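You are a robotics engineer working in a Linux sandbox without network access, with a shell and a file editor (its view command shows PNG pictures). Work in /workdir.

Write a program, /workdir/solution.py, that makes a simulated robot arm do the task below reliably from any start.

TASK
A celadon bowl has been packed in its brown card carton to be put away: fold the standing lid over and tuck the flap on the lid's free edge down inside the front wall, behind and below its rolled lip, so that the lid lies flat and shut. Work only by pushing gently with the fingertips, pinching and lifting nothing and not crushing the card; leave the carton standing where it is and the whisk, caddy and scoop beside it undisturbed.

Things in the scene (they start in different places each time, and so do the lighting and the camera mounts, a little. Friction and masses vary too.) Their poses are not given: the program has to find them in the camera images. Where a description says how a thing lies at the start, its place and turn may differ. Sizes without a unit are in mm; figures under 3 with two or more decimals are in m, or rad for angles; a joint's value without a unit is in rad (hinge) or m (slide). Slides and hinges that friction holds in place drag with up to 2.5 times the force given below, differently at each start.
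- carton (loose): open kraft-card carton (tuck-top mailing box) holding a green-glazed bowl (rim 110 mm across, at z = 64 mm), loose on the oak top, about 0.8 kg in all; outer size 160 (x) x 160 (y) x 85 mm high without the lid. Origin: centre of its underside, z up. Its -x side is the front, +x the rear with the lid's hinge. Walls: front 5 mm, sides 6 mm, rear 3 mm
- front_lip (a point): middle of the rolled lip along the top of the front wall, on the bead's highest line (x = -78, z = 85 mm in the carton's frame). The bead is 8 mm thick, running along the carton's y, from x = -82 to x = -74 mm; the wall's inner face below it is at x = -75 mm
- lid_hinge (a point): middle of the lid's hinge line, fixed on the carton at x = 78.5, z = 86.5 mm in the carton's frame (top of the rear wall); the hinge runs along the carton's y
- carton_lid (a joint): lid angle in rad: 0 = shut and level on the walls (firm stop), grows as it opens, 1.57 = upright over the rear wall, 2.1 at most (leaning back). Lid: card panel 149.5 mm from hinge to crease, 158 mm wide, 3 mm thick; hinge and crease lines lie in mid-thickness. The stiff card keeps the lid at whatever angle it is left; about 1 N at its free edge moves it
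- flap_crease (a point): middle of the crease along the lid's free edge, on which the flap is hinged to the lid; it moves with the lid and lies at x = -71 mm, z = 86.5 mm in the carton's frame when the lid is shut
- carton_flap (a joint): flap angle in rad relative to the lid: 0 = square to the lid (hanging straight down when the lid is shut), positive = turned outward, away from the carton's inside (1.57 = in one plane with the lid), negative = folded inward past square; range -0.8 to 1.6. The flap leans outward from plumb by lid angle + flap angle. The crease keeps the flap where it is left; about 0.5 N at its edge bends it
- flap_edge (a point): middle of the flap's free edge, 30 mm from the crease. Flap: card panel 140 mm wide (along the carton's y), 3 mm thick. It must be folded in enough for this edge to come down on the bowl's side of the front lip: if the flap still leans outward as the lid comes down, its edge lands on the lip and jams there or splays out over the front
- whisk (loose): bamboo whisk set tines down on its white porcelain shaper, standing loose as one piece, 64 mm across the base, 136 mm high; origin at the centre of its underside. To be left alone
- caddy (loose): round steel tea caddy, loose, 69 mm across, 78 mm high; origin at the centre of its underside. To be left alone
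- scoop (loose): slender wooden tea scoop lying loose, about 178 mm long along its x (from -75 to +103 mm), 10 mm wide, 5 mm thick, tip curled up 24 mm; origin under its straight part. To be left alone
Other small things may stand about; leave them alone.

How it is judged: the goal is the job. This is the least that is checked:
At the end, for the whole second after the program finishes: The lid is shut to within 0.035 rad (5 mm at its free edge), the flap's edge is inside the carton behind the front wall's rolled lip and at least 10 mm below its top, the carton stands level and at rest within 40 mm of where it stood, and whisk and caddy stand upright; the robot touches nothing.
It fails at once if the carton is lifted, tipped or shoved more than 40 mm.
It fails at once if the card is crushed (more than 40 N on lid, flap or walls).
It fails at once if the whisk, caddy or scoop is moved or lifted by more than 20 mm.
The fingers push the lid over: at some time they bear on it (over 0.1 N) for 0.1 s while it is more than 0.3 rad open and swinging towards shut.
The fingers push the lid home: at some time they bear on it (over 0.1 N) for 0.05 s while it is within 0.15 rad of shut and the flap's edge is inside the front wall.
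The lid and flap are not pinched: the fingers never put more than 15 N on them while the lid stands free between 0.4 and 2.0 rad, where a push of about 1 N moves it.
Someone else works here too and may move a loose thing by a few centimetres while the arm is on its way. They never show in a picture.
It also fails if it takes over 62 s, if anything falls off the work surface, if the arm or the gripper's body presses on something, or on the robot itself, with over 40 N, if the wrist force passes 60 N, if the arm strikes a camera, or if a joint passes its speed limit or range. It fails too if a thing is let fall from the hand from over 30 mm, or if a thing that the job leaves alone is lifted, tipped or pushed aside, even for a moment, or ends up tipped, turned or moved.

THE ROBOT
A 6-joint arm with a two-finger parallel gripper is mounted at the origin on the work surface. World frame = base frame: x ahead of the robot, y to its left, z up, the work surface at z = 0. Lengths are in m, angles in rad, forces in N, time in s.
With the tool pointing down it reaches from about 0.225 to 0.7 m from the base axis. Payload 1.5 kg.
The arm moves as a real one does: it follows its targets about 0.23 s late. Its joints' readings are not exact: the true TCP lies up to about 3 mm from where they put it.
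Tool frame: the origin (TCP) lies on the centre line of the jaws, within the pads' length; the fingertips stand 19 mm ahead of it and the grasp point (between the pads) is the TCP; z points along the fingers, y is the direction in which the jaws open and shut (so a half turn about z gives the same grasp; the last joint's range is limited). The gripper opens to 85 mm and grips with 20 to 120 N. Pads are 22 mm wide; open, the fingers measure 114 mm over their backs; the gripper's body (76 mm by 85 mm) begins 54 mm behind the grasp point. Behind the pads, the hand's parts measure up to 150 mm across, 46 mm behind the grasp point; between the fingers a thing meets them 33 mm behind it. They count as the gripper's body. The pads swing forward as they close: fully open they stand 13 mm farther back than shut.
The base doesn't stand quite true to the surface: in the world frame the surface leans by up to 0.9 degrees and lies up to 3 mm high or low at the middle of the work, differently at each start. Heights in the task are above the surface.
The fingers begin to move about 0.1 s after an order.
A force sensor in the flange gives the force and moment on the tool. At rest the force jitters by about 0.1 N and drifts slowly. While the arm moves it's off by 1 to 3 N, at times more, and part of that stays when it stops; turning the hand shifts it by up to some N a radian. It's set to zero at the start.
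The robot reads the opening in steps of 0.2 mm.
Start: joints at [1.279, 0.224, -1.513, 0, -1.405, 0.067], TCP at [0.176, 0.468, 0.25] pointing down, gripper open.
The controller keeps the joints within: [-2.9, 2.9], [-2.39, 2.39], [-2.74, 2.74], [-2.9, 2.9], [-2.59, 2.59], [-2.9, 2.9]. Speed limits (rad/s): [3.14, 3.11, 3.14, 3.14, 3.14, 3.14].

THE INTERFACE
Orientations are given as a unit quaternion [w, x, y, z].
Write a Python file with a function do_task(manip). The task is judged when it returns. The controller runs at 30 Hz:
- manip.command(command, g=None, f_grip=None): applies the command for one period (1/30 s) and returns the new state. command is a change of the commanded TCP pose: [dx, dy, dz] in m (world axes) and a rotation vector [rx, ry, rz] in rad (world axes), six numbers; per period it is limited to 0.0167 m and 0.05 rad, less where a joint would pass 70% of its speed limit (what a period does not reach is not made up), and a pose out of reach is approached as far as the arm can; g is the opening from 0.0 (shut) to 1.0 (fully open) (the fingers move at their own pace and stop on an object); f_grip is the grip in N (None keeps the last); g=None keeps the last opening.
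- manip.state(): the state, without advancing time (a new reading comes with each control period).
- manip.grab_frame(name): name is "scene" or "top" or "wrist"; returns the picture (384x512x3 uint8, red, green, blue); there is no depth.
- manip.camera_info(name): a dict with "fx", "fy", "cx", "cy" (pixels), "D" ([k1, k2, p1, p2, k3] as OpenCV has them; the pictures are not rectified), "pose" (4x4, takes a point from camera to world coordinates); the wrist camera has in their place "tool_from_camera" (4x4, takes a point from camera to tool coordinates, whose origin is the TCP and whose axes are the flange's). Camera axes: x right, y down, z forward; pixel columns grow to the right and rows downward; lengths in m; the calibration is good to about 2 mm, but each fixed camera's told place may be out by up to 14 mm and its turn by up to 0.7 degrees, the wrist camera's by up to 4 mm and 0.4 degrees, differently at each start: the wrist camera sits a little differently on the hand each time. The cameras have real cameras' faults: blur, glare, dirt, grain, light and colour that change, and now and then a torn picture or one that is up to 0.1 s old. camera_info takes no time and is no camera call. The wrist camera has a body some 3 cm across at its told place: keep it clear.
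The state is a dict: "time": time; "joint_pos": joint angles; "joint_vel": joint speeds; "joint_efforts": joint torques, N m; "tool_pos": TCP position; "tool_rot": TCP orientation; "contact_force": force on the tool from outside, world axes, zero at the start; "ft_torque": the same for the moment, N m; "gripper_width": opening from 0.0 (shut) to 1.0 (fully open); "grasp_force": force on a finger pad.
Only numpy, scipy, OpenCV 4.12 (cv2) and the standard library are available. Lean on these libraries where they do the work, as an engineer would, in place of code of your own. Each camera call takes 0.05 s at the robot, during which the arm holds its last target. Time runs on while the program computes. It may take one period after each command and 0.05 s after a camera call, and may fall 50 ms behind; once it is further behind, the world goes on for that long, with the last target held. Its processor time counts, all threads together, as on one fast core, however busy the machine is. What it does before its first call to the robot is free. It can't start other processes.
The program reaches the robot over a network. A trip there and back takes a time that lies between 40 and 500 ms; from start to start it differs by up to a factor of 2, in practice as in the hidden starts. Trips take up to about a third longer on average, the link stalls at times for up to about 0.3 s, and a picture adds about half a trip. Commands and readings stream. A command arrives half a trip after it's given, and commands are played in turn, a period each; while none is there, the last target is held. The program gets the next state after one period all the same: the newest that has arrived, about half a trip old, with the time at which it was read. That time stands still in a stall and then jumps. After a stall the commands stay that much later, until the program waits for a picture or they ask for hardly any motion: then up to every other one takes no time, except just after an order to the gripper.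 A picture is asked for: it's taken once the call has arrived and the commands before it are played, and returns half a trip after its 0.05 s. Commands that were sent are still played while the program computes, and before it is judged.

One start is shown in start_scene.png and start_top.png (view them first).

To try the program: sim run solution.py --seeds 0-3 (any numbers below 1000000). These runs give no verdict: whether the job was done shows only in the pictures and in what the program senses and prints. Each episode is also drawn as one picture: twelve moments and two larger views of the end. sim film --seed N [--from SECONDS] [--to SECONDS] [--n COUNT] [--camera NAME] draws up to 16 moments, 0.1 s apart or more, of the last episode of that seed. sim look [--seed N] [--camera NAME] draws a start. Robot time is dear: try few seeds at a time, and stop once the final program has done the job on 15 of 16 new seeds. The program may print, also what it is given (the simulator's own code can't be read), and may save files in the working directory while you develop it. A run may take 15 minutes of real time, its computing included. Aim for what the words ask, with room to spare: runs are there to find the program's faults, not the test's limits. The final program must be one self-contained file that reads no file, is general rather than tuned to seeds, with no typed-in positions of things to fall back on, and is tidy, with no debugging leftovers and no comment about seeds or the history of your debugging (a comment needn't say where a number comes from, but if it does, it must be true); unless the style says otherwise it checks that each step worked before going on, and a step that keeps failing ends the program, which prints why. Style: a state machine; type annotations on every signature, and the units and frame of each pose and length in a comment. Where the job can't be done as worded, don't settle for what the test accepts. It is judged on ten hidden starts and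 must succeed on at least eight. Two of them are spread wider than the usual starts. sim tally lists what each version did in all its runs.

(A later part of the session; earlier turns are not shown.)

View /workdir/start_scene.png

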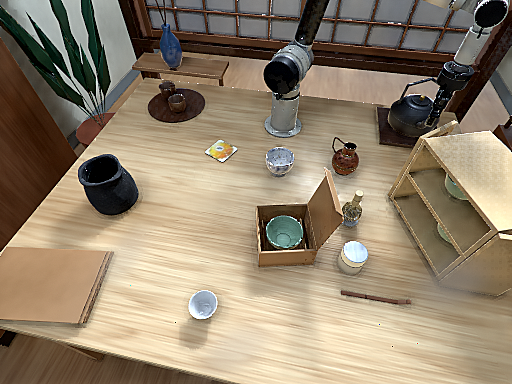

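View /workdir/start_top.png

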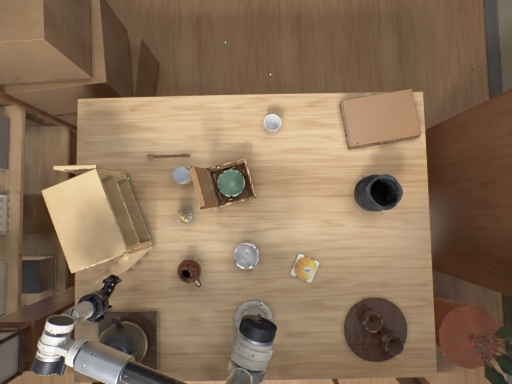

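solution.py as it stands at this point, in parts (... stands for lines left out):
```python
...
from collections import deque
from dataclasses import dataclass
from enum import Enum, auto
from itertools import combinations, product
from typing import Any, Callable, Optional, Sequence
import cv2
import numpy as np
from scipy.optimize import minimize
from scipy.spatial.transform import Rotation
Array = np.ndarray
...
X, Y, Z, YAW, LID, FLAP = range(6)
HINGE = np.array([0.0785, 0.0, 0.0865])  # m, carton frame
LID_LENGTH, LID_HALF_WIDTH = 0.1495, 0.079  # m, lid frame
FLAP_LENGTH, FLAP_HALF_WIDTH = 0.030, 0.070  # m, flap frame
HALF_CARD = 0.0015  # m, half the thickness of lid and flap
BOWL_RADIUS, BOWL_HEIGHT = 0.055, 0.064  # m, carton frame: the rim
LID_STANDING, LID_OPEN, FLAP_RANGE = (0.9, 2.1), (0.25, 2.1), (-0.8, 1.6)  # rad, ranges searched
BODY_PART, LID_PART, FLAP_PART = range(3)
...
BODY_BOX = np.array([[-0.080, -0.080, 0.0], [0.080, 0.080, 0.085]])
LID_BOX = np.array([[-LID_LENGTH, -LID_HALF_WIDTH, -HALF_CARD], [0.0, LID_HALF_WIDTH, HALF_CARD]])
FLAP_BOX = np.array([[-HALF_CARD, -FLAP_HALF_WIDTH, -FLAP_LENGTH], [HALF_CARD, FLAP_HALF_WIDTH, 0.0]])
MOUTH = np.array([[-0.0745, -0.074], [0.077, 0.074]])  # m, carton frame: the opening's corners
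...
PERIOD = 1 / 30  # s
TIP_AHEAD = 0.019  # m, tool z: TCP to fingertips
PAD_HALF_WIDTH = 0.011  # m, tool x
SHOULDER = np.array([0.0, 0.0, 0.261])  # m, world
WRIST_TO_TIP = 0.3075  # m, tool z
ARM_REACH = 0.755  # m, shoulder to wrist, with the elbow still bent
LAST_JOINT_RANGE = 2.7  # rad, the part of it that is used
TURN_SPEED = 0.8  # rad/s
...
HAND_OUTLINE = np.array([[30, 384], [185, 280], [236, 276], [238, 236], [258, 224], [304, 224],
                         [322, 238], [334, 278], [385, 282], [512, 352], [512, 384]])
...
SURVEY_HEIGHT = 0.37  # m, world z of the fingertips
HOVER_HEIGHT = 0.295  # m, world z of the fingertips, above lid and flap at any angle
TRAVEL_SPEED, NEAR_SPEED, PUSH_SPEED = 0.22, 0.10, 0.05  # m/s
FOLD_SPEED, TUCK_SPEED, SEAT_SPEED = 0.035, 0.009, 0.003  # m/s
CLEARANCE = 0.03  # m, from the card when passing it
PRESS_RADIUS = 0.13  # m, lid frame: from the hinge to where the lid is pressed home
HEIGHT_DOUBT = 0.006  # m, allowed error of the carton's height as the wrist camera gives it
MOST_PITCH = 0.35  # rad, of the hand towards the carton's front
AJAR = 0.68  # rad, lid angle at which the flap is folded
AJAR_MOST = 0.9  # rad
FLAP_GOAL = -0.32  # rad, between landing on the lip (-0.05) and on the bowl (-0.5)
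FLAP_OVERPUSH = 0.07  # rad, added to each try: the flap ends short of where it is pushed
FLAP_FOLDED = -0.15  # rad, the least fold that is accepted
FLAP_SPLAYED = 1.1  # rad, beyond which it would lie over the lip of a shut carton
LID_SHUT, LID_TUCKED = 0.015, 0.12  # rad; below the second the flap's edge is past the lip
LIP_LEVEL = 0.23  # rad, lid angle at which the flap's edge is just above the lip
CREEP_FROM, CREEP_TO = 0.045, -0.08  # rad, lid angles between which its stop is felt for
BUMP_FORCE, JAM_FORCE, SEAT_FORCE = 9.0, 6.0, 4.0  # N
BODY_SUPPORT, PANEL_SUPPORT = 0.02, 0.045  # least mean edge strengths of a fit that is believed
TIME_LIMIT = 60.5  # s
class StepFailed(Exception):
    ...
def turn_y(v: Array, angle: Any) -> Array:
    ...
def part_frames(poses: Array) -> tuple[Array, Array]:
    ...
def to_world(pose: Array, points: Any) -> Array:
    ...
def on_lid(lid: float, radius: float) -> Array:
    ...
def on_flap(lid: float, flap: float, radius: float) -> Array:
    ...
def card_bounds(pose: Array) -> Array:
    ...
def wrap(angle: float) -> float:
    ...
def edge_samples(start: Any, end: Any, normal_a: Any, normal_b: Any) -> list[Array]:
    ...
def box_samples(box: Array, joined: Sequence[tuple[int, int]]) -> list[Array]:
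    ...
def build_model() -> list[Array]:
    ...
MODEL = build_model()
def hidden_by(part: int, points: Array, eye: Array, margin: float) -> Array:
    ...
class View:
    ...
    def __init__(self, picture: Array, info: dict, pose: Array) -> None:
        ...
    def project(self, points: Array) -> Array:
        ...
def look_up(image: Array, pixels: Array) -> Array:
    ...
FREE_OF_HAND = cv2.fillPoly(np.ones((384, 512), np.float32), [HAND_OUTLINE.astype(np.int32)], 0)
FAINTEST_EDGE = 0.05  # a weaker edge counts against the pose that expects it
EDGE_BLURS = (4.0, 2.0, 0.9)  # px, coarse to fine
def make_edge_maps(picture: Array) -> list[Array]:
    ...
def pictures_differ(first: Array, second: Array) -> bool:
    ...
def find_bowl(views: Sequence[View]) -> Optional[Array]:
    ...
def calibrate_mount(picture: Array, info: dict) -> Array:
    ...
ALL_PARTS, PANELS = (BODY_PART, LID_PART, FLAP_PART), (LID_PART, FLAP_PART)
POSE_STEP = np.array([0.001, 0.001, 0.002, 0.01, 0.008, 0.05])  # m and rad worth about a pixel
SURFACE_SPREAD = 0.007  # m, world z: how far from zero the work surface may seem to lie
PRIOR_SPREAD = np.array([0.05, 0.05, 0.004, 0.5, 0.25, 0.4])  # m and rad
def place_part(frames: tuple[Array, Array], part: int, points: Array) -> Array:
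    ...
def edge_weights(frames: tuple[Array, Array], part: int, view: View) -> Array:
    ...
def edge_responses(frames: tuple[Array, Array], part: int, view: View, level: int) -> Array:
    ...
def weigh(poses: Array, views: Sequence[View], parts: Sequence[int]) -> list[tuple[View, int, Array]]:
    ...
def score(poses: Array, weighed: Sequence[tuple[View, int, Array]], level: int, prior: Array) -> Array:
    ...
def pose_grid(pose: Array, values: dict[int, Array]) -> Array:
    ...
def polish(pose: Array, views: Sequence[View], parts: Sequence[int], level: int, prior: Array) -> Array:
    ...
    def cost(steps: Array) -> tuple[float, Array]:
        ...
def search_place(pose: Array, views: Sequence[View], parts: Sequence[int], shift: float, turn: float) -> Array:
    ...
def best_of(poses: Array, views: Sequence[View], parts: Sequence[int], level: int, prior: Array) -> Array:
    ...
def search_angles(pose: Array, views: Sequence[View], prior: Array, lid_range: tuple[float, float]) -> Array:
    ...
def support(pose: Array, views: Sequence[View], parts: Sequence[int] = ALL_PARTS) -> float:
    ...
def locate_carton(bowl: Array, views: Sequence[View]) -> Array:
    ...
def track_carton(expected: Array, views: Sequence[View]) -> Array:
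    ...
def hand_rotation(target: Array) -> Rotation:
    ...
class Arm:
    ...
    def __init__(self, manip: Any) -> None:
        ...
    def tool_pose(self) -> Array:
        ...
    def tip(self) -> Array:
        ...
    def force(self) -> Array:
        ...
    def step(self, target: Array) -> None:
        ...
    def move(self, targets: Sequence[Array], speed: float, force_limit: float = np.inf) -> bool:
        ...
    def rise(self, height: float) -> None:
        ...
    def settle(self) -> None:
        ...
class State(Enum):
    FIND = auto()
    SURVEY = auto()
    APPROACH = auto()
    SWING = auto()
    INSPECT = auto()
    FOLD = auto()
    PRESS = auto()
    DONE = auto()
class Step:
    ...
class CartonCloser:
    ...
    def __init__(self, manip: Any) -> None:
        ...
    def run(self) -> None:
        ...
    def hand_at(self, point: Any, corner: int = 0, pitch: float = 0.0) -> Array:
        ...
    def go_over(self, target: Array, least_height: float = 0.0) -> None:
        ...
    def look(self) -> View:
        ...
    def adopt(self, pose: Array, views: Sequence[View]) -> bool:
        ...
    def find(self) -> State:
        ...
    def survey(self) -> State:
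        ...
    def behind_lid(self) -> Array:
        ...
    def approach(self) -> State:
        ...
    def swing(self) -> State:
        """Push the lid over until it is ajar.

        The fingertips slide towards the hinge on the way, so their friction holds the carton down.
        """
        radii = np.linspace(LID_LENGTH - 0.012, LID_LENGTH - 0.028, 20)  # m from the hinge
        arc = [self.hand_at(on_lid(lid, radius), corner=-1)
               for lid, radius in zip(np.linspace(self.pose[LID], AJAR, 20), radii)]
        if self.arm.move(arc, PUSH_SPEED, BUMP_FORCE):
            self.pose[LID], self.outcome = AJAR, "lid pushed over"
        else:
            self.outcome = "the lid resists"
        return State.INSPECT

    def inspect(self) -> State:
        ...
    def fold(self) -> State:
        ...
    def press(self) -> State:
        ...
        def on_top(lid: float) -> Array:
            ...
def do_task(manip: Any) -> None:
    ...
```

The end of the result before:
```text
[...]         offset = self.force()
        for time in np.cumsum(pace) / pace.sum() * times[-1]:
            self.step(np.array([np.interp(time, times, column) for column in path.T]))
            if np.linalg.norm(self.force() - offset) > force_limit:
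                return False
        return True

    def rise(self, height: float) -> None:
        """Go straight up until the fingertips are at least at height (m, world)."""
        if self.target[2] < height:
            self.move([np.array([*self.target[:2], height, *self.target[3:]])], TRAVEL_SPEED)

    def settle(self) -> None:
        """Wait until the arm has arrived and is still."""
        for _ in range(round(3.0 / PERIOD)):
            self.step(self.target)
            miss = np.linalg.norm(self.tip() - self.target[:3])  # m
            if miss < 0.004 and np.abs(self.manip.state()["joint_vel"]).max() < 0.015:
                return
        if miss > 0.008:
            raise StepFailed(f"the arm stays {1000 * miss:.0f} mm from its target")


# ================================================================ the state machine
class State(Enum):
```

```bash
cd /workdir; md5sum solution.py; sim run solution.py --seeds 2000-2007 > d/f2.log; grep -v -e SWING -e "FOLD: flap pushed" -e printed d/f2.log | sed 's/(forces.*limit)//; s/carton at //'; grep -c "lid pushed over" d/f2.log
```

```text
ea2227c23905ebe883d4823b82512766  solution.py
seed 2000: ran (44.42 s, 2.36 s of it while the program computed)
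  peaks : {'wrist_N': 12.51, 'joint_speed': 0.3}
      0.4 s FIND: bowl at (0.555, -0.125) m
      6.1 s SURVEY: (0.544, -0.133, 0.001) m, yaw 1.719, lid 1.854, flap 0.31 rad
     11.8 s APPROACH: (0.541, -0.134, 0.001) m, yaw 1.721, lid 1.845, flap 0.33 rad
     20.6 s INSPECT: (0.542, -0.134, 0.002) m, yaw 1.722, lid 0.708, flap 0.28 rad
     29.1 s INSPECT: (0.542, -0.134, 0.004) m, yaw 1.719, lid 0.686, flap -0.25 rad
     38.5 s PRESS: stop felt at -0.6 mm from shut
     43.0 s INSPECT: (0.542, -0.134, 0.004) m, yaw 1.723, lid 0.000, flap -0.20 rad
    The carton is shut.
seed 2001: ran (41.46 s, 2.36 s of it while the program computed)
  peaks : {'wrist_N': 9.55, 'joint_speed': 0.31}
      0.3 s FIND: bowl at (0.470, -0.220) m
      6.1 s SURVEY: (0.467, -0.230, -0.001) m, yaw 2.217, lid 1.761, flap 0.37 rad
     10.6 s APPROACH: (0.465, -0.231, -0.001) m, yaw 2.219, lid 1.769, flap 0.28 rad
     18.9 s INSPECT: (0.467, -0.230, -0.000) m, yaw 2.221, lid 0.696, flap 0.19 rad
     27.0 s INSPECT: (0.467, -0.230, 0.000) m, yaw 2.218, lid 0.688, flap -0.32 rad
     36.2 s PRESS: stop felt at -0.4 mm from shut
     40.1 s INSPECT: (0.467, -0.230, -0.000) m, yaw 2.223, lid 0.000, flap -0.17 rad
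    The carton is shut.
seed 2002: ran (45.11 s, 2.39 s of it while the program computed)
  peaks : {'wrist_N': 10.68, 'joint_speed': 0.27}
      0.4 s FIND: bowl at (0.580, 0.015) m
      5.6 s SURVEY: (0.581, 0.003, -0.002) m, yaw 1.325, lid 1.861, flap 0.21 rad
     12.3 s APPROACH: (0.579, 0.003, 0.000) m, yaw 1.329, lid 1.855, flap 0.17 rad
     21.0 s INSPECT: (0.580, 0.003, 0.001) m, yaw 1.329, lid 0.702, flap 0.14 rad
     29.6 s INSPECT: (0.580, 0.003, 0.001) m, yaw 1.327, lid 0.696, flap -0.27 rad
     39.2 s PRESS: stop felt at -1.4 mm from shut
     43.7 s INSPECT: (0.579, 0.003, 0.001) m, yaw 1.329, lid 0.000, flap -0.17 rad
    The carton is shut.
seed 2003: ran (41.41 s, 2.34 s of it while the program computed)
  peaks : {'wrist_N': 9.41, 'joint_speed': 0.32}
      0.4 s FIND: bowl at (0.575, 0.025) m
      5.5 s SURVEY: (0.582, 0.020, -0.008) m, yaw 2.262, lid 1.947, flap 0.25 rad
     10.8 s APPROACH: (0.582, 0.020, -0.008) m, yaw 2.266, lid 1.956, flap 0.19 rad
     19.7 s INSPECT: (0.582, 0.021, -0.008) m, yaw 2.264, lid 0.687, flap 0.21 rad
     27.9 s INSPECT: (0.582, 0.021, -0.007) m, yaw 2.264, lid 0.668, flap -0.41 rad
     35.8 s PRESS: stop felt at +3.4 mm from shut
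     40.0 s INSPECT: (0.583, 0.020, -0.006) m, yaw 2.265, lid 0.000, flap -0.19 rad
    The carton is shut.
seed 2004: ran (42.89 s, 2.7 s of it while the program computed)
  peaks : {'wrist_N': 9.64, 'joint_speed': 0.31}
      0.4 s FIND: bowl at (0.510, -0.135) m
      6.0 s SURVEY: (0.504, -0.136, -0.003) m, yaw 1.895, lid 1.793, flap 0.23 rad
     11.6 s APPROACH: (0.503, -0.138, -0.003) m, yaw 1.898, lid 1.799, flap 0.22 rad
     19.9 s INSPECT: (0.503, -0.136, -0.001) m, yaw 1.898, lid 0.668, flap 0.09 rad
     28.5 s INSPECT: (0.503, -0.136, -0.001) m, yaw 1.897, lid 0.669, flap -0.35 rad
     37.0 s PRESS: stop felt at +1.3 mm from shut
     41.5 s INSPECT: (0.503, -0.137, -0.002) m, yaw 1.898, lid 0.000, flap -0.18 rad
    The carton is shut.
seed 2005: ran (44.58 s, 2.69 s of it while the program computed)
  peaks : {'wrist_N': 9.66, 'joint_speed': 0.29}
      0.5 s FIND: bowl at (0.655, -0.035) m
      6.2 s SURVEY: (0.646, -0.044, -0.004) m, yaw 2.158, lid 1.625, flap 0.47 rad
     11.8 s APPROACH: (0.644, -0.045, -0.002) m, yaw 2.159, lid 1.624, flap 0.40 rad
     20.1 s INSPECT: (0.645, -0.045, -0.001) m, yaw 2.156, lid 0.694, flap 0.37 rad
     29.1 s INSPECT: (0.645, -0.045, -0.001) m, yaw 2.157, lid 0.695, flap -0.27 rad
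     38.4 s PRESS: stop felt at -0.3 mm from shut
     43.2 s INSPECT: (0.646, -0.045, -0.001) m, yaw 2.158, lid 0.000, flap -0.30 rad
    The carton is shut.
seed 2006: ran (46.92 s, 2.52 s of it while the program computed)
  peaks : {'wrist_N': 9.88, 'joint_speed': 0.29}
      0.4 s FIND: bowl at (0.610, -0.140) m
      6.5 s SURVEY: (0.599, -0.134, -0.004) m, yaw 1.562, lid 1.713, flap 0.62 rad
     13.2 s APPROACH: (0.597, -0.137, -0.004) m, yaw 1.566, lid 1.721, flap 0.57 rad
     22.3 s INSPECT: (0.598, -0.136, -0.003) m, yaw 1.557, lid 0.697, flap 0.57 rad
     31.2 s INSPECT: (0.598, -0.136, -0.003) m, yaw 1.560, lid 0.685, flap -0.32 rad
     40.5 s PRESS: stop felt at -0.4 mm from shut
     45.6 s INSPECT: (0.597, -0.136, -0.003) m, yaw 1.561, lid 0.000, flap -0.20 rad
    The carton is shut.
seed 2007: ran (43.87 s, 2.71 s of it while the program computed)
  peaks : {'wrist_N': 9.56, 'joint_speed': 0.3}
      0.5 s FIND: bowl at (0.545, -0.170) m
      6.2 s SURVEY: (0.549, -0.170, -0.004) m, yaw 1.893, lid 1.706, flap 0.45 rad
     11.8 s APPROACH: (0.547, -0.171, -0.004) m, yaw 1.894, lid 1.710, flap 0.41 rad
     20.3 s INSPECT: (0.548, -0.170, -0.004) m, yaw 1.891, lid 0.692, flap 0.44 rad
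     28.9 s INSPECT: (0.548, -0.170, -0.003) m, yaw 1.892, lid 0.687, flap -0.33 rad
     38.0 s PRESS: stop felt at -0.1 mm from shut
     42.5 s INSPECT: (0.548, -0.169, -0.004) m, yaw 1.895, lid 0.000, flap -0.19 rad
    The carton is shut.
seed 2000 drawn, picture: /workdir/pics/film_36_2000.png
seed 2001 drawn, picture: /workdir/pics/film_36_2001.png
seed 2002 drawn, picture: /workdir/pics/film_36_2002.png
seed 2003 drawn, picture: /workdir/pics/film_36_2003.png
seed 2004 drawn, picture: /workdir/pics/film_36_2004.png
seed 2005 drawn, picture: /workdir/pics/film_36_2005.png
seed 2006 drawn, picture: /workdir/pics/film_36_2006.png
seed 2007 drawn, picture: /workdir/pics/film_36_2007.png
8 run
8
```

```bash
cd /workdir; sim run solution.py --seeds 2008-2015 > d/f3.log; grep -v -e "lid pushed over" -e "FOLD: flap pushed" -e printed -e drawn d/f3.log | sed 's/(forces.*limit)//; s/carton at //'; python3 - <<'E'
import cv2,glob,numpy as np
I=[cv2.imread(sorted(glob.glob(f'pics/film_*_{s}.png'))[-1]) for s in range(2000,2016)]
W=[cv2.putText(i[740:1080,40:520].copy(),str(2000+k),(5,20),0,.7,0,2) for k,i in enumerate(I)]
cv2.imwrite('m.png',np.vstack([np.hstack(W[k:k+4]) for k in range(0,16,4)]))
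P=[cv2.resize(np.hstack([i[40:215,30:270],i[490:665,930:1170]]),None,fx=1.05,fy=1.05) for i in I]
cv2.imwrite('m2.png',np.vstack([np.hstack(P[k:k+4]) for k in range(0,16,4)]))
E
sim tally
```

View /workdir/m.png

View /workdir/m2.png

```text
seed 2008: ran (46.14 s, 2.99 s of it while the program computed)
  peaks : {'wrist_N': 10.26, 'joint_speed': 0.28}
      0.5 s FIND: bowl at (0.535, -0.175) m
      6.2 s SURVEY: (0.528, -0.165, -0.005) m, yaw 1.174, lid 1.706, flap 0.53 rad
     13.1 s APPROACH: (0.524, -0.165, -0.002) m, yaw 1.178, lid 1.707, flap 0.49 rad
     21.6 s INSPECT: (0.525, -0.165, -0.003) m, yaw 1.177, lid 0.708, flap 0.41 rad
     30.5 s INSPECT: (0.525, -0.165, -0.003) m, yaw 1.175, lid 0.700, flap -0.27 rad
     40.0 s PRESS: stop felt at -1.3 mm from shut
     44.8 s INSPECT: (0.525, -0.165, -0.003) m, yaw 1.181, lid 0.000, flap -0.18 rad
    The carton is shut.
seed 2009: ran (42.93 s, 2.76 s of it while the program computed)
  peaks : {'wrist_N': 9.08, 'joint_speed': 0.28}
      0.3 s FIND: bowl at (0.510, 0.025) m
      5.4 s SURVEY: (0.518, 0.017, -0.003) m, yaw 1.631, lid 1.721, flap 0.32 rad
     11.6 s APPROACH: (0.517, 0.017, -0.002) m, yaw 1.635, lid 1.728, flap 0.14 rad
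     19.8 s INSPECT: (0.518, 0.018, 0.001) m, yaw 1.635, lid 0.676, flap 0.14 rad
     28.0 s INSPECT: (0.518, 0.018, 0.000) m, yaw 1.635, lid 0.678, flap -0.31 rad
     37.5 s PRESS: stop felt at -1.4 mm from shut
     41.6 s INSPECT: (0.517, 0.018, -0.000) m, yaw 1.640, lid 0.000, flap -0.20 rad
    The carton is shut.
seed 2010: ran (44.53 s, 3.22 s of it while the program computed)
  peaks : {'wrist_N': 11.66, 'joint_speed': 0.28}
      0.3 s FIND: bowl at (0.560, 0.045) m
      5.4 s SURVEY: (0.568, 0.040, -0.004) m, yaw 1.435, lid 1.897, flap 0.37 rad
     12.0 s APPROACH: (0.565, 0.036, -0.004) m, yaw 1.437, lid 1.910, flap 0.34 rad
     20.6 s INSPECT: (0.565, 0.036, -0.005) m, yaw 1.433, lid 0.707, flap 0.31 rad
     29.6 s INSPECT: (0.565, 0.037, -0.005) m, yaw 1.434, lid 0.700, flap -0.28 rad
     38.5 s PRESS: stop felt at +0.8 mm from shut
     43.2 s INSPECT: (0.565, 0.037, -0.005) m, yaw 1.433, lid 0.000, flap -0.18 rad
    The carton is shut.
seed 2011: ran (43.18 s, 3.27 s of it while the program computed)
  peaks : {'wrist_N': 10.42, 'joint_speed': 0.3}
      0.3 s FIND: bowl at (0.475, -0.075) m
      5.5 s SURVEY: (0.464, -0.077, -0.003) m, yaw 1.419, lid 1.829, flap 0.39 rad
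     11.7 s APPROACH: (0.463, -0.078, -0.001) m, yaw 1.424, lid 1.833, flap 0.31 rad
     20.2 s INSPECT: (0.463, -0.076, -0.003) m, yaw 1.426, lid 0.708, flap 0.37 rad
     28.4 s INSPECT: (0.463, -0.076, -0.003) m, yaw 1.426, lid 0.708, flap -0.27 rad
     37.3 s PRESS: stop felt at +0.4 mm from shut
     41.8 s INSPECT: (0.462, -0.078, -0.002) m, yaw 1.431, lid 0.000, flap -0.19 rad
    The carton is shut.
seed 2012: ran (45.02 s, 3.23 s of it while the program computed)
  peaks : {'wrist_N': 11.58, 'joint_speed': 0.3}
      0.4 s FIND: bowl at (0.480, -0.045) m
      5.8 s SURVEY: (0.483, -0.048, -0.001) m, yaw 1.477, lid 1.898, flap 0.54 rad
     12.2 s APPROACH: (0.480, -0.053, -0.001) m, yaw 1.481, lid 1.914, flap 0.50 rad
     21.2 s INSPECT: (0.481, -0.053, -0.000) m, yaw 1.481, lid 0.696, flap 0.38 rad
     29.6 s INSPECT: (0.481, -0.052, 0.000) m, yaw 1.479, lid 0.697, flap -0.19 rad
     39.2 s PRESS: stop felt at -1.4 mm from shut
     43.7 s INSPECT: (0.480, -0.052, 0.001) m, yaw 1.482, lid 0.000, flap -0.20 rad
    The carton is shut.
seed 2013: ran (46.07 s, 3.18 s of it while the program computed)
  peaks : {'wrist_N': 9.11, 'joint_speed': 0.32}
      0.5 s FIND: bowl at (0.615, -0.115) m
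      6.4 s SURVEY: (0.609, -0.115, -0.001) m, yaw 2.196, lid 1.887, flap 0.43 rad
     12.2 s APPROACH: (0.609, -0.116, -0.002) m, yaw 2.204, lid 1.901, flap 0.35 rad
     21.2 s INSPECT: (0.610, -0.114, 0.000) m, yaw 2.203, lid 0.682, flap 0.33 rad
     30.7 s INSPECT: (0.609, -0.115, 0.000) m, yaw 2.202, lid 0.673, flap -0.31 rad
     40.0 s PRESS: stop felt at -0.6 mm from shut
     44.7 s INSPECT: (0.609, -0.115, -0.000) m, yaw 2.206, lid 0.000, flap -0.16 rad
    The carton is shut.
seed 2014: ran (45.87 s, 2.95 s of it while the program computed)
  peaks : {'wrist_N': 11.02, 'joint_speed': 0.3}
      0.5 s FIND: bowl at (0.560, -0.060) m
      6.0 s SURVEY: (0.557, -0.050, -0.006) m, yaw 1.749, lid 1.872, flap 0.59 rad
     13.3 s APPROACH: (0.556, -0.050, -0.005) m, yaw 1.750, lid 1.875, flap 0.58 rad
     22.2 s INSPECT: (0.556, -0.049, -0.005) m, yaw 1.747, lid 0.686, flap 0.62 rad
     31.3 s INSPECT: (0.556, -0.049, -0.005) m, yaw 1.749, lid 0.672, flap -0.46 rad
     39.6 s PRESS: stop felt at +2.7 mm from shut
     44.5 s INSPECT: (0.556, -0.050, -0.006) m, yaw 1.749, lid 0.000, flap -0.19 rad
    The carton is shut.
seed 2015: ran (42.96 s, 2.88 s of it while the program computed)
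  peaks : {'wrist_N': 12.06, 'joint_speed': 0.31}
      0.4 s FIND: bowl at (0.560, -0.010) m
      5.7 s SURVEY: (0.555, -0.009, -0.003) m, yaw 2.222, lid 1.672, flap 0.30 rad
     11.1 s APPROACH: (0.553, -0.012, -0.003) m, yaw 2.225, lid 1.684, flap 0.20 rad
     19.2 s INSPECT: (0.555, -0.010, -0.004) m, yaw 2.222, lid 0.702, flap 0.16 rad
     27.7 s INSPECT: (0.554, -0.010, -0.004) m, yaw 2.221, lid 0.699, flap -0.25 rad
     37.0 s PRESS: stop felt at -0.1 mm from shut
     41.6 s INSPECT: (0.555, -0.011, -0.002) m, yaw 2.222, lid 0.000, flap -0.04 rad
    The carton is shut.
8 run
version 1, p0.py: 1 runs, on seeds 0; peak wrist force 0 N, highest fall 0 mm, largest shift of a thing to be left alone 0 mm
version 2, p1.py: 6 runs, on seeds 0-5; peak wrist force 1 N, highest fall 0 mm, largest shift of a thing to be left alone 0 mm
version 3, dev.py: 2 runs, on seeds 0-1; peak wrist force 8 N, highest fall 0 mm, largest shift of a thing to be left alone 0 mm
version 4, dev.py: 6 runs, on seeds 2-7; peak wrist force 11 N, highest fall 0 mm, largest shift of a thing to be left alone 0 mm
version 5, dev.py: 1 runs, on seeds 8; peak wrist force 11 N, highest fall 0 mm, largest shift of a thing to be left alone 0 mm
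version 6, dev.py: 1 runs, on seeds 9; peak wrist force 32 N, highest fall 0 mm, largest shift of a thing to be left alone 0 mm
version 7, dev.py: 1 runs, on seeds 9; peak wrist force 22 N, highest fall 0 mm, largest shift of a thing to be left alone 0 mm
version 8, dev.py: 1 runs, on seeds 9; peak wrist force 20 N, highest fall 0 mm, largest shift of a thing to be left alone 0 mm
version 9, solution.py: 8 runs, on seeds 100-107; peak wrist force 12 N, highest fall 0 mm, largest shift of a thing to be left alone 0 mm
version 10, dev.py: 1 runs, on seeds 9; peak wrist force 20 N, highest fall 0 mm, largest shift of a thing to be left alone 0 mm
version 11, solution.py as it stands: 16 runs, on seeds 2000-2015; peak wrist force 12 N, highest fall 0 mm, largest shift of a thing to be left alone 0 mm
```

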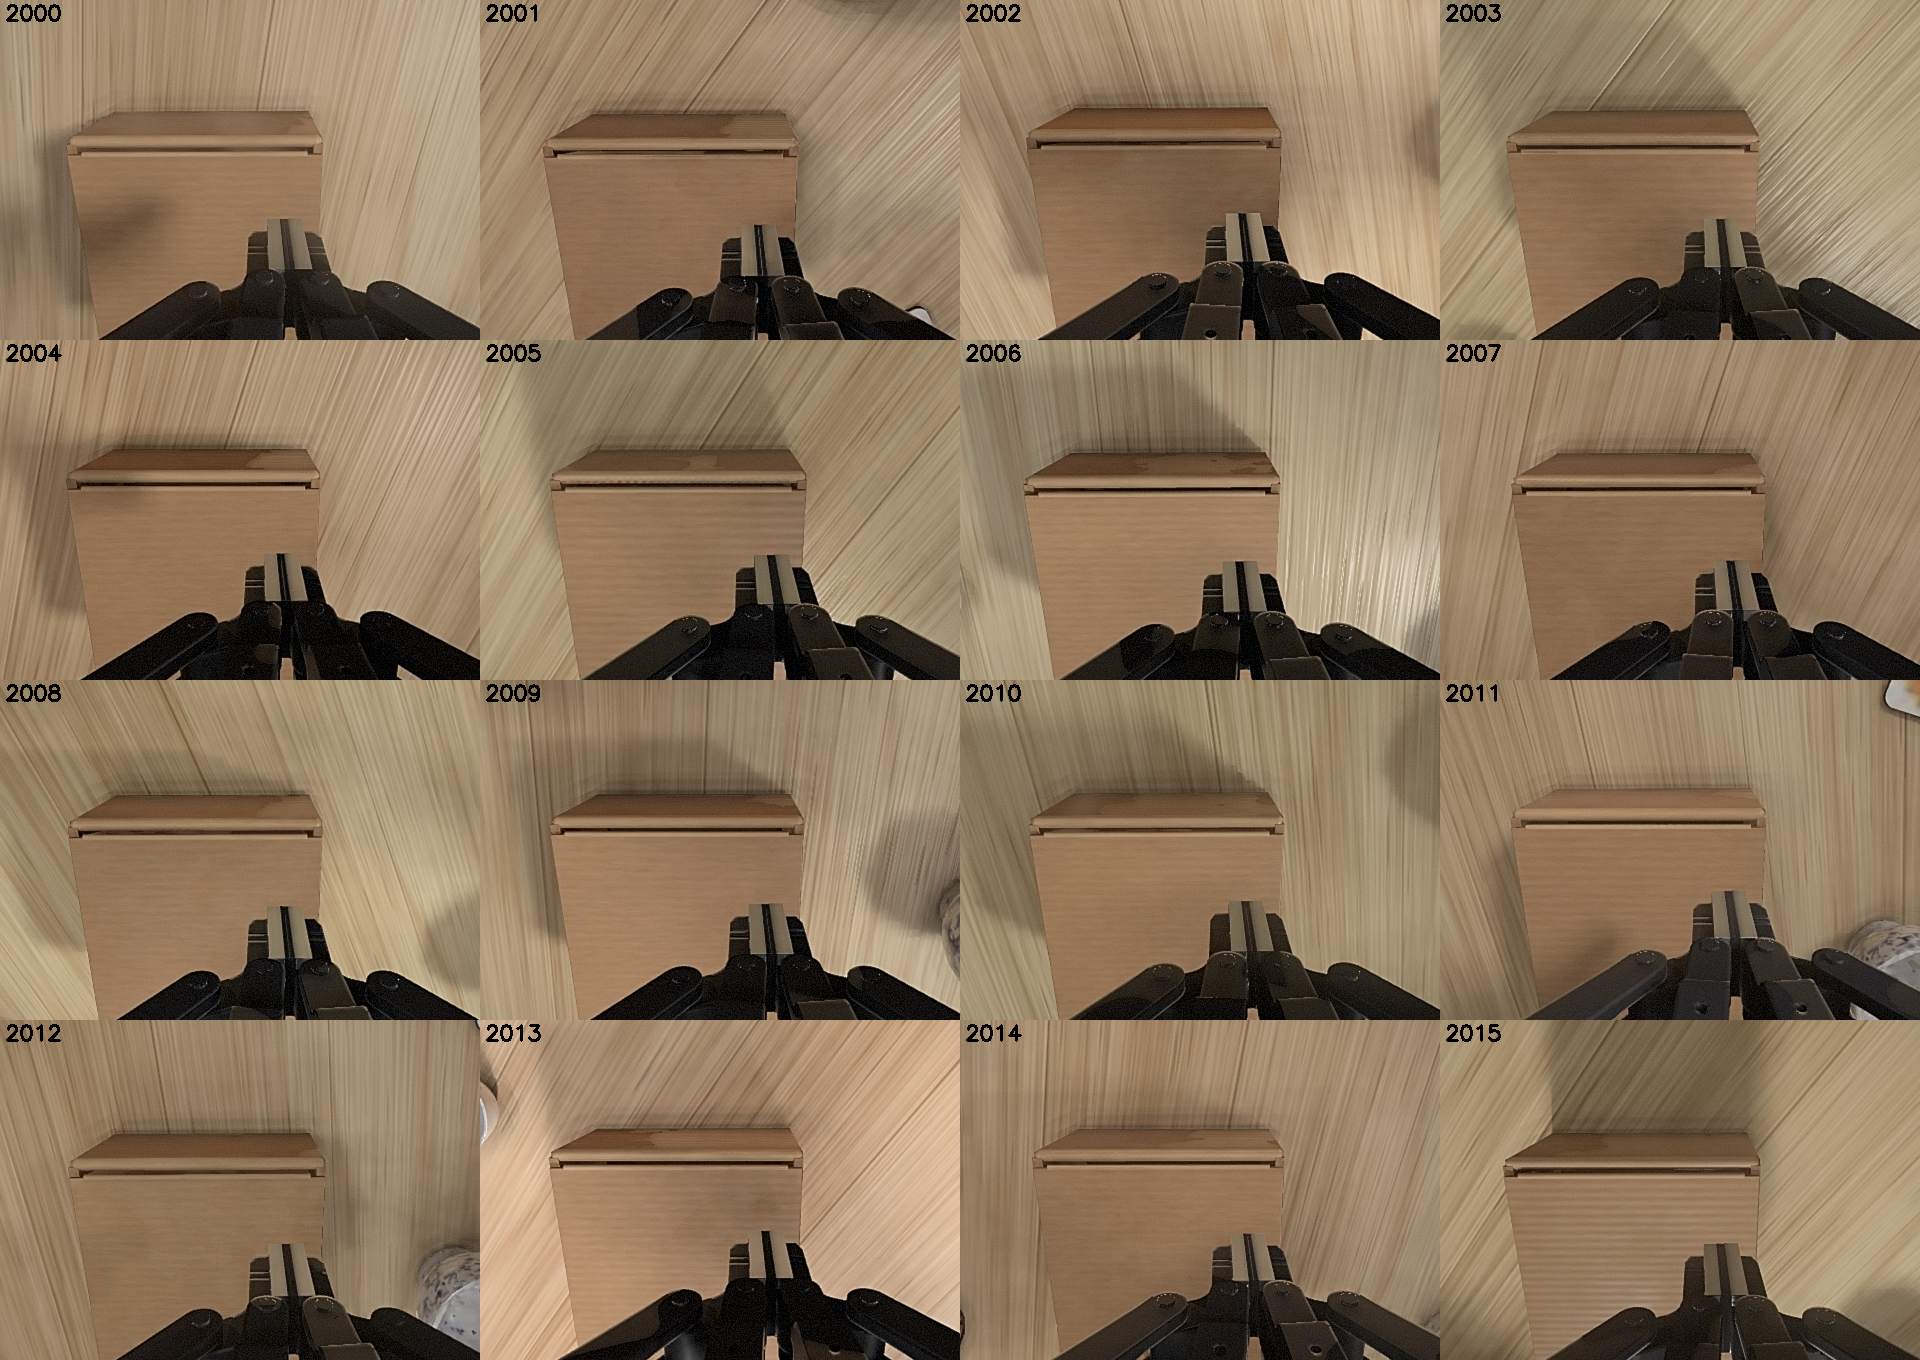

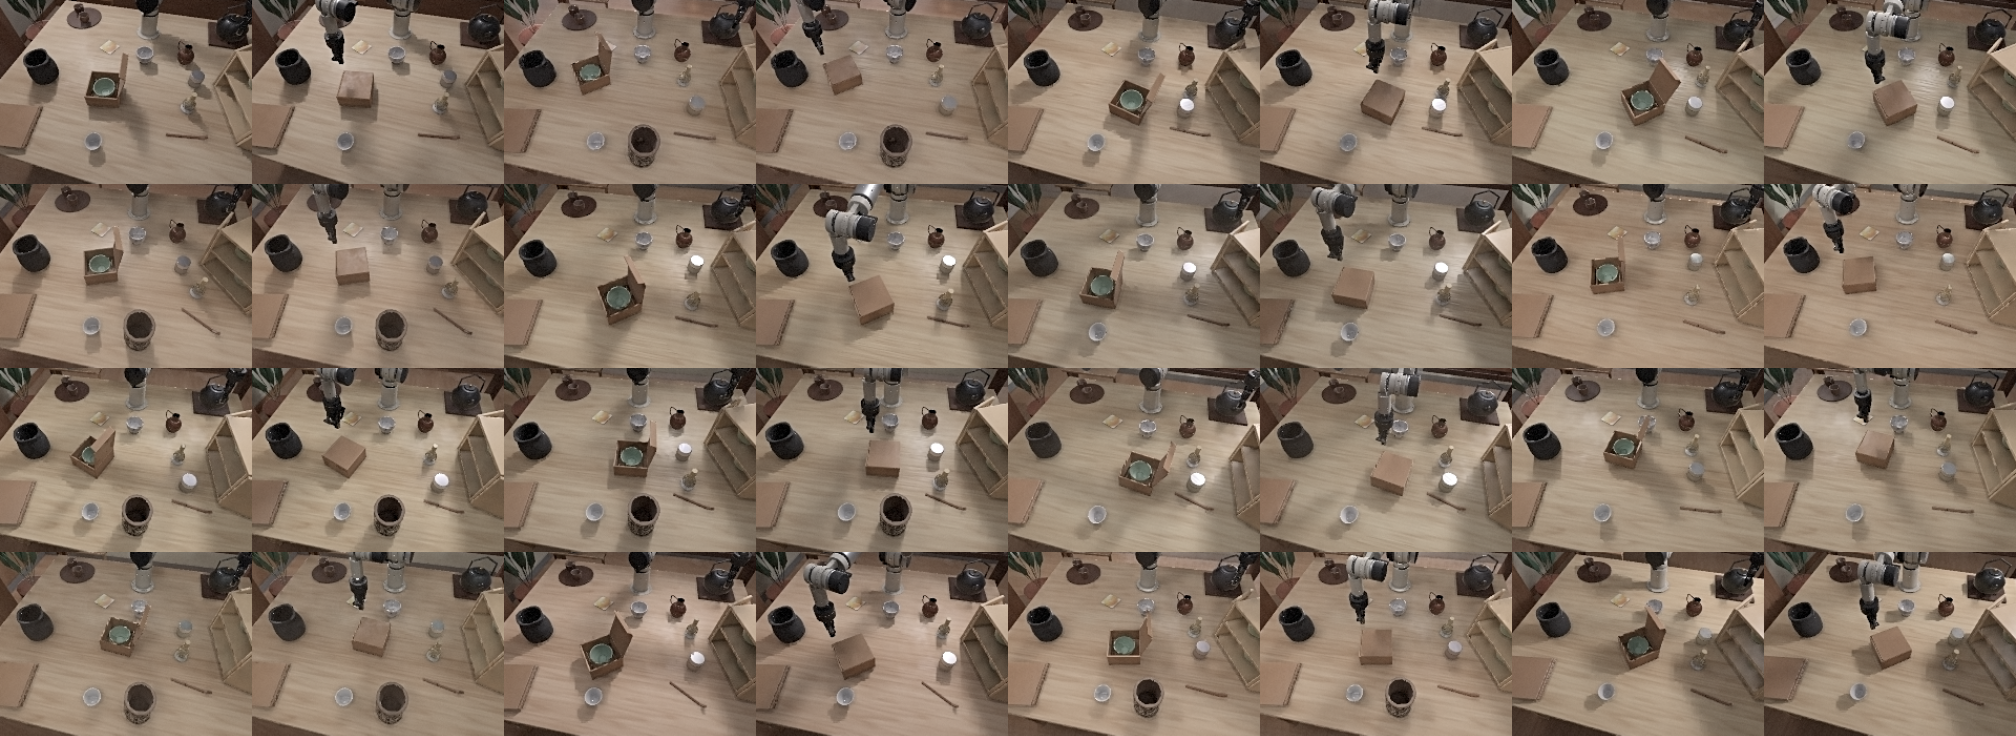

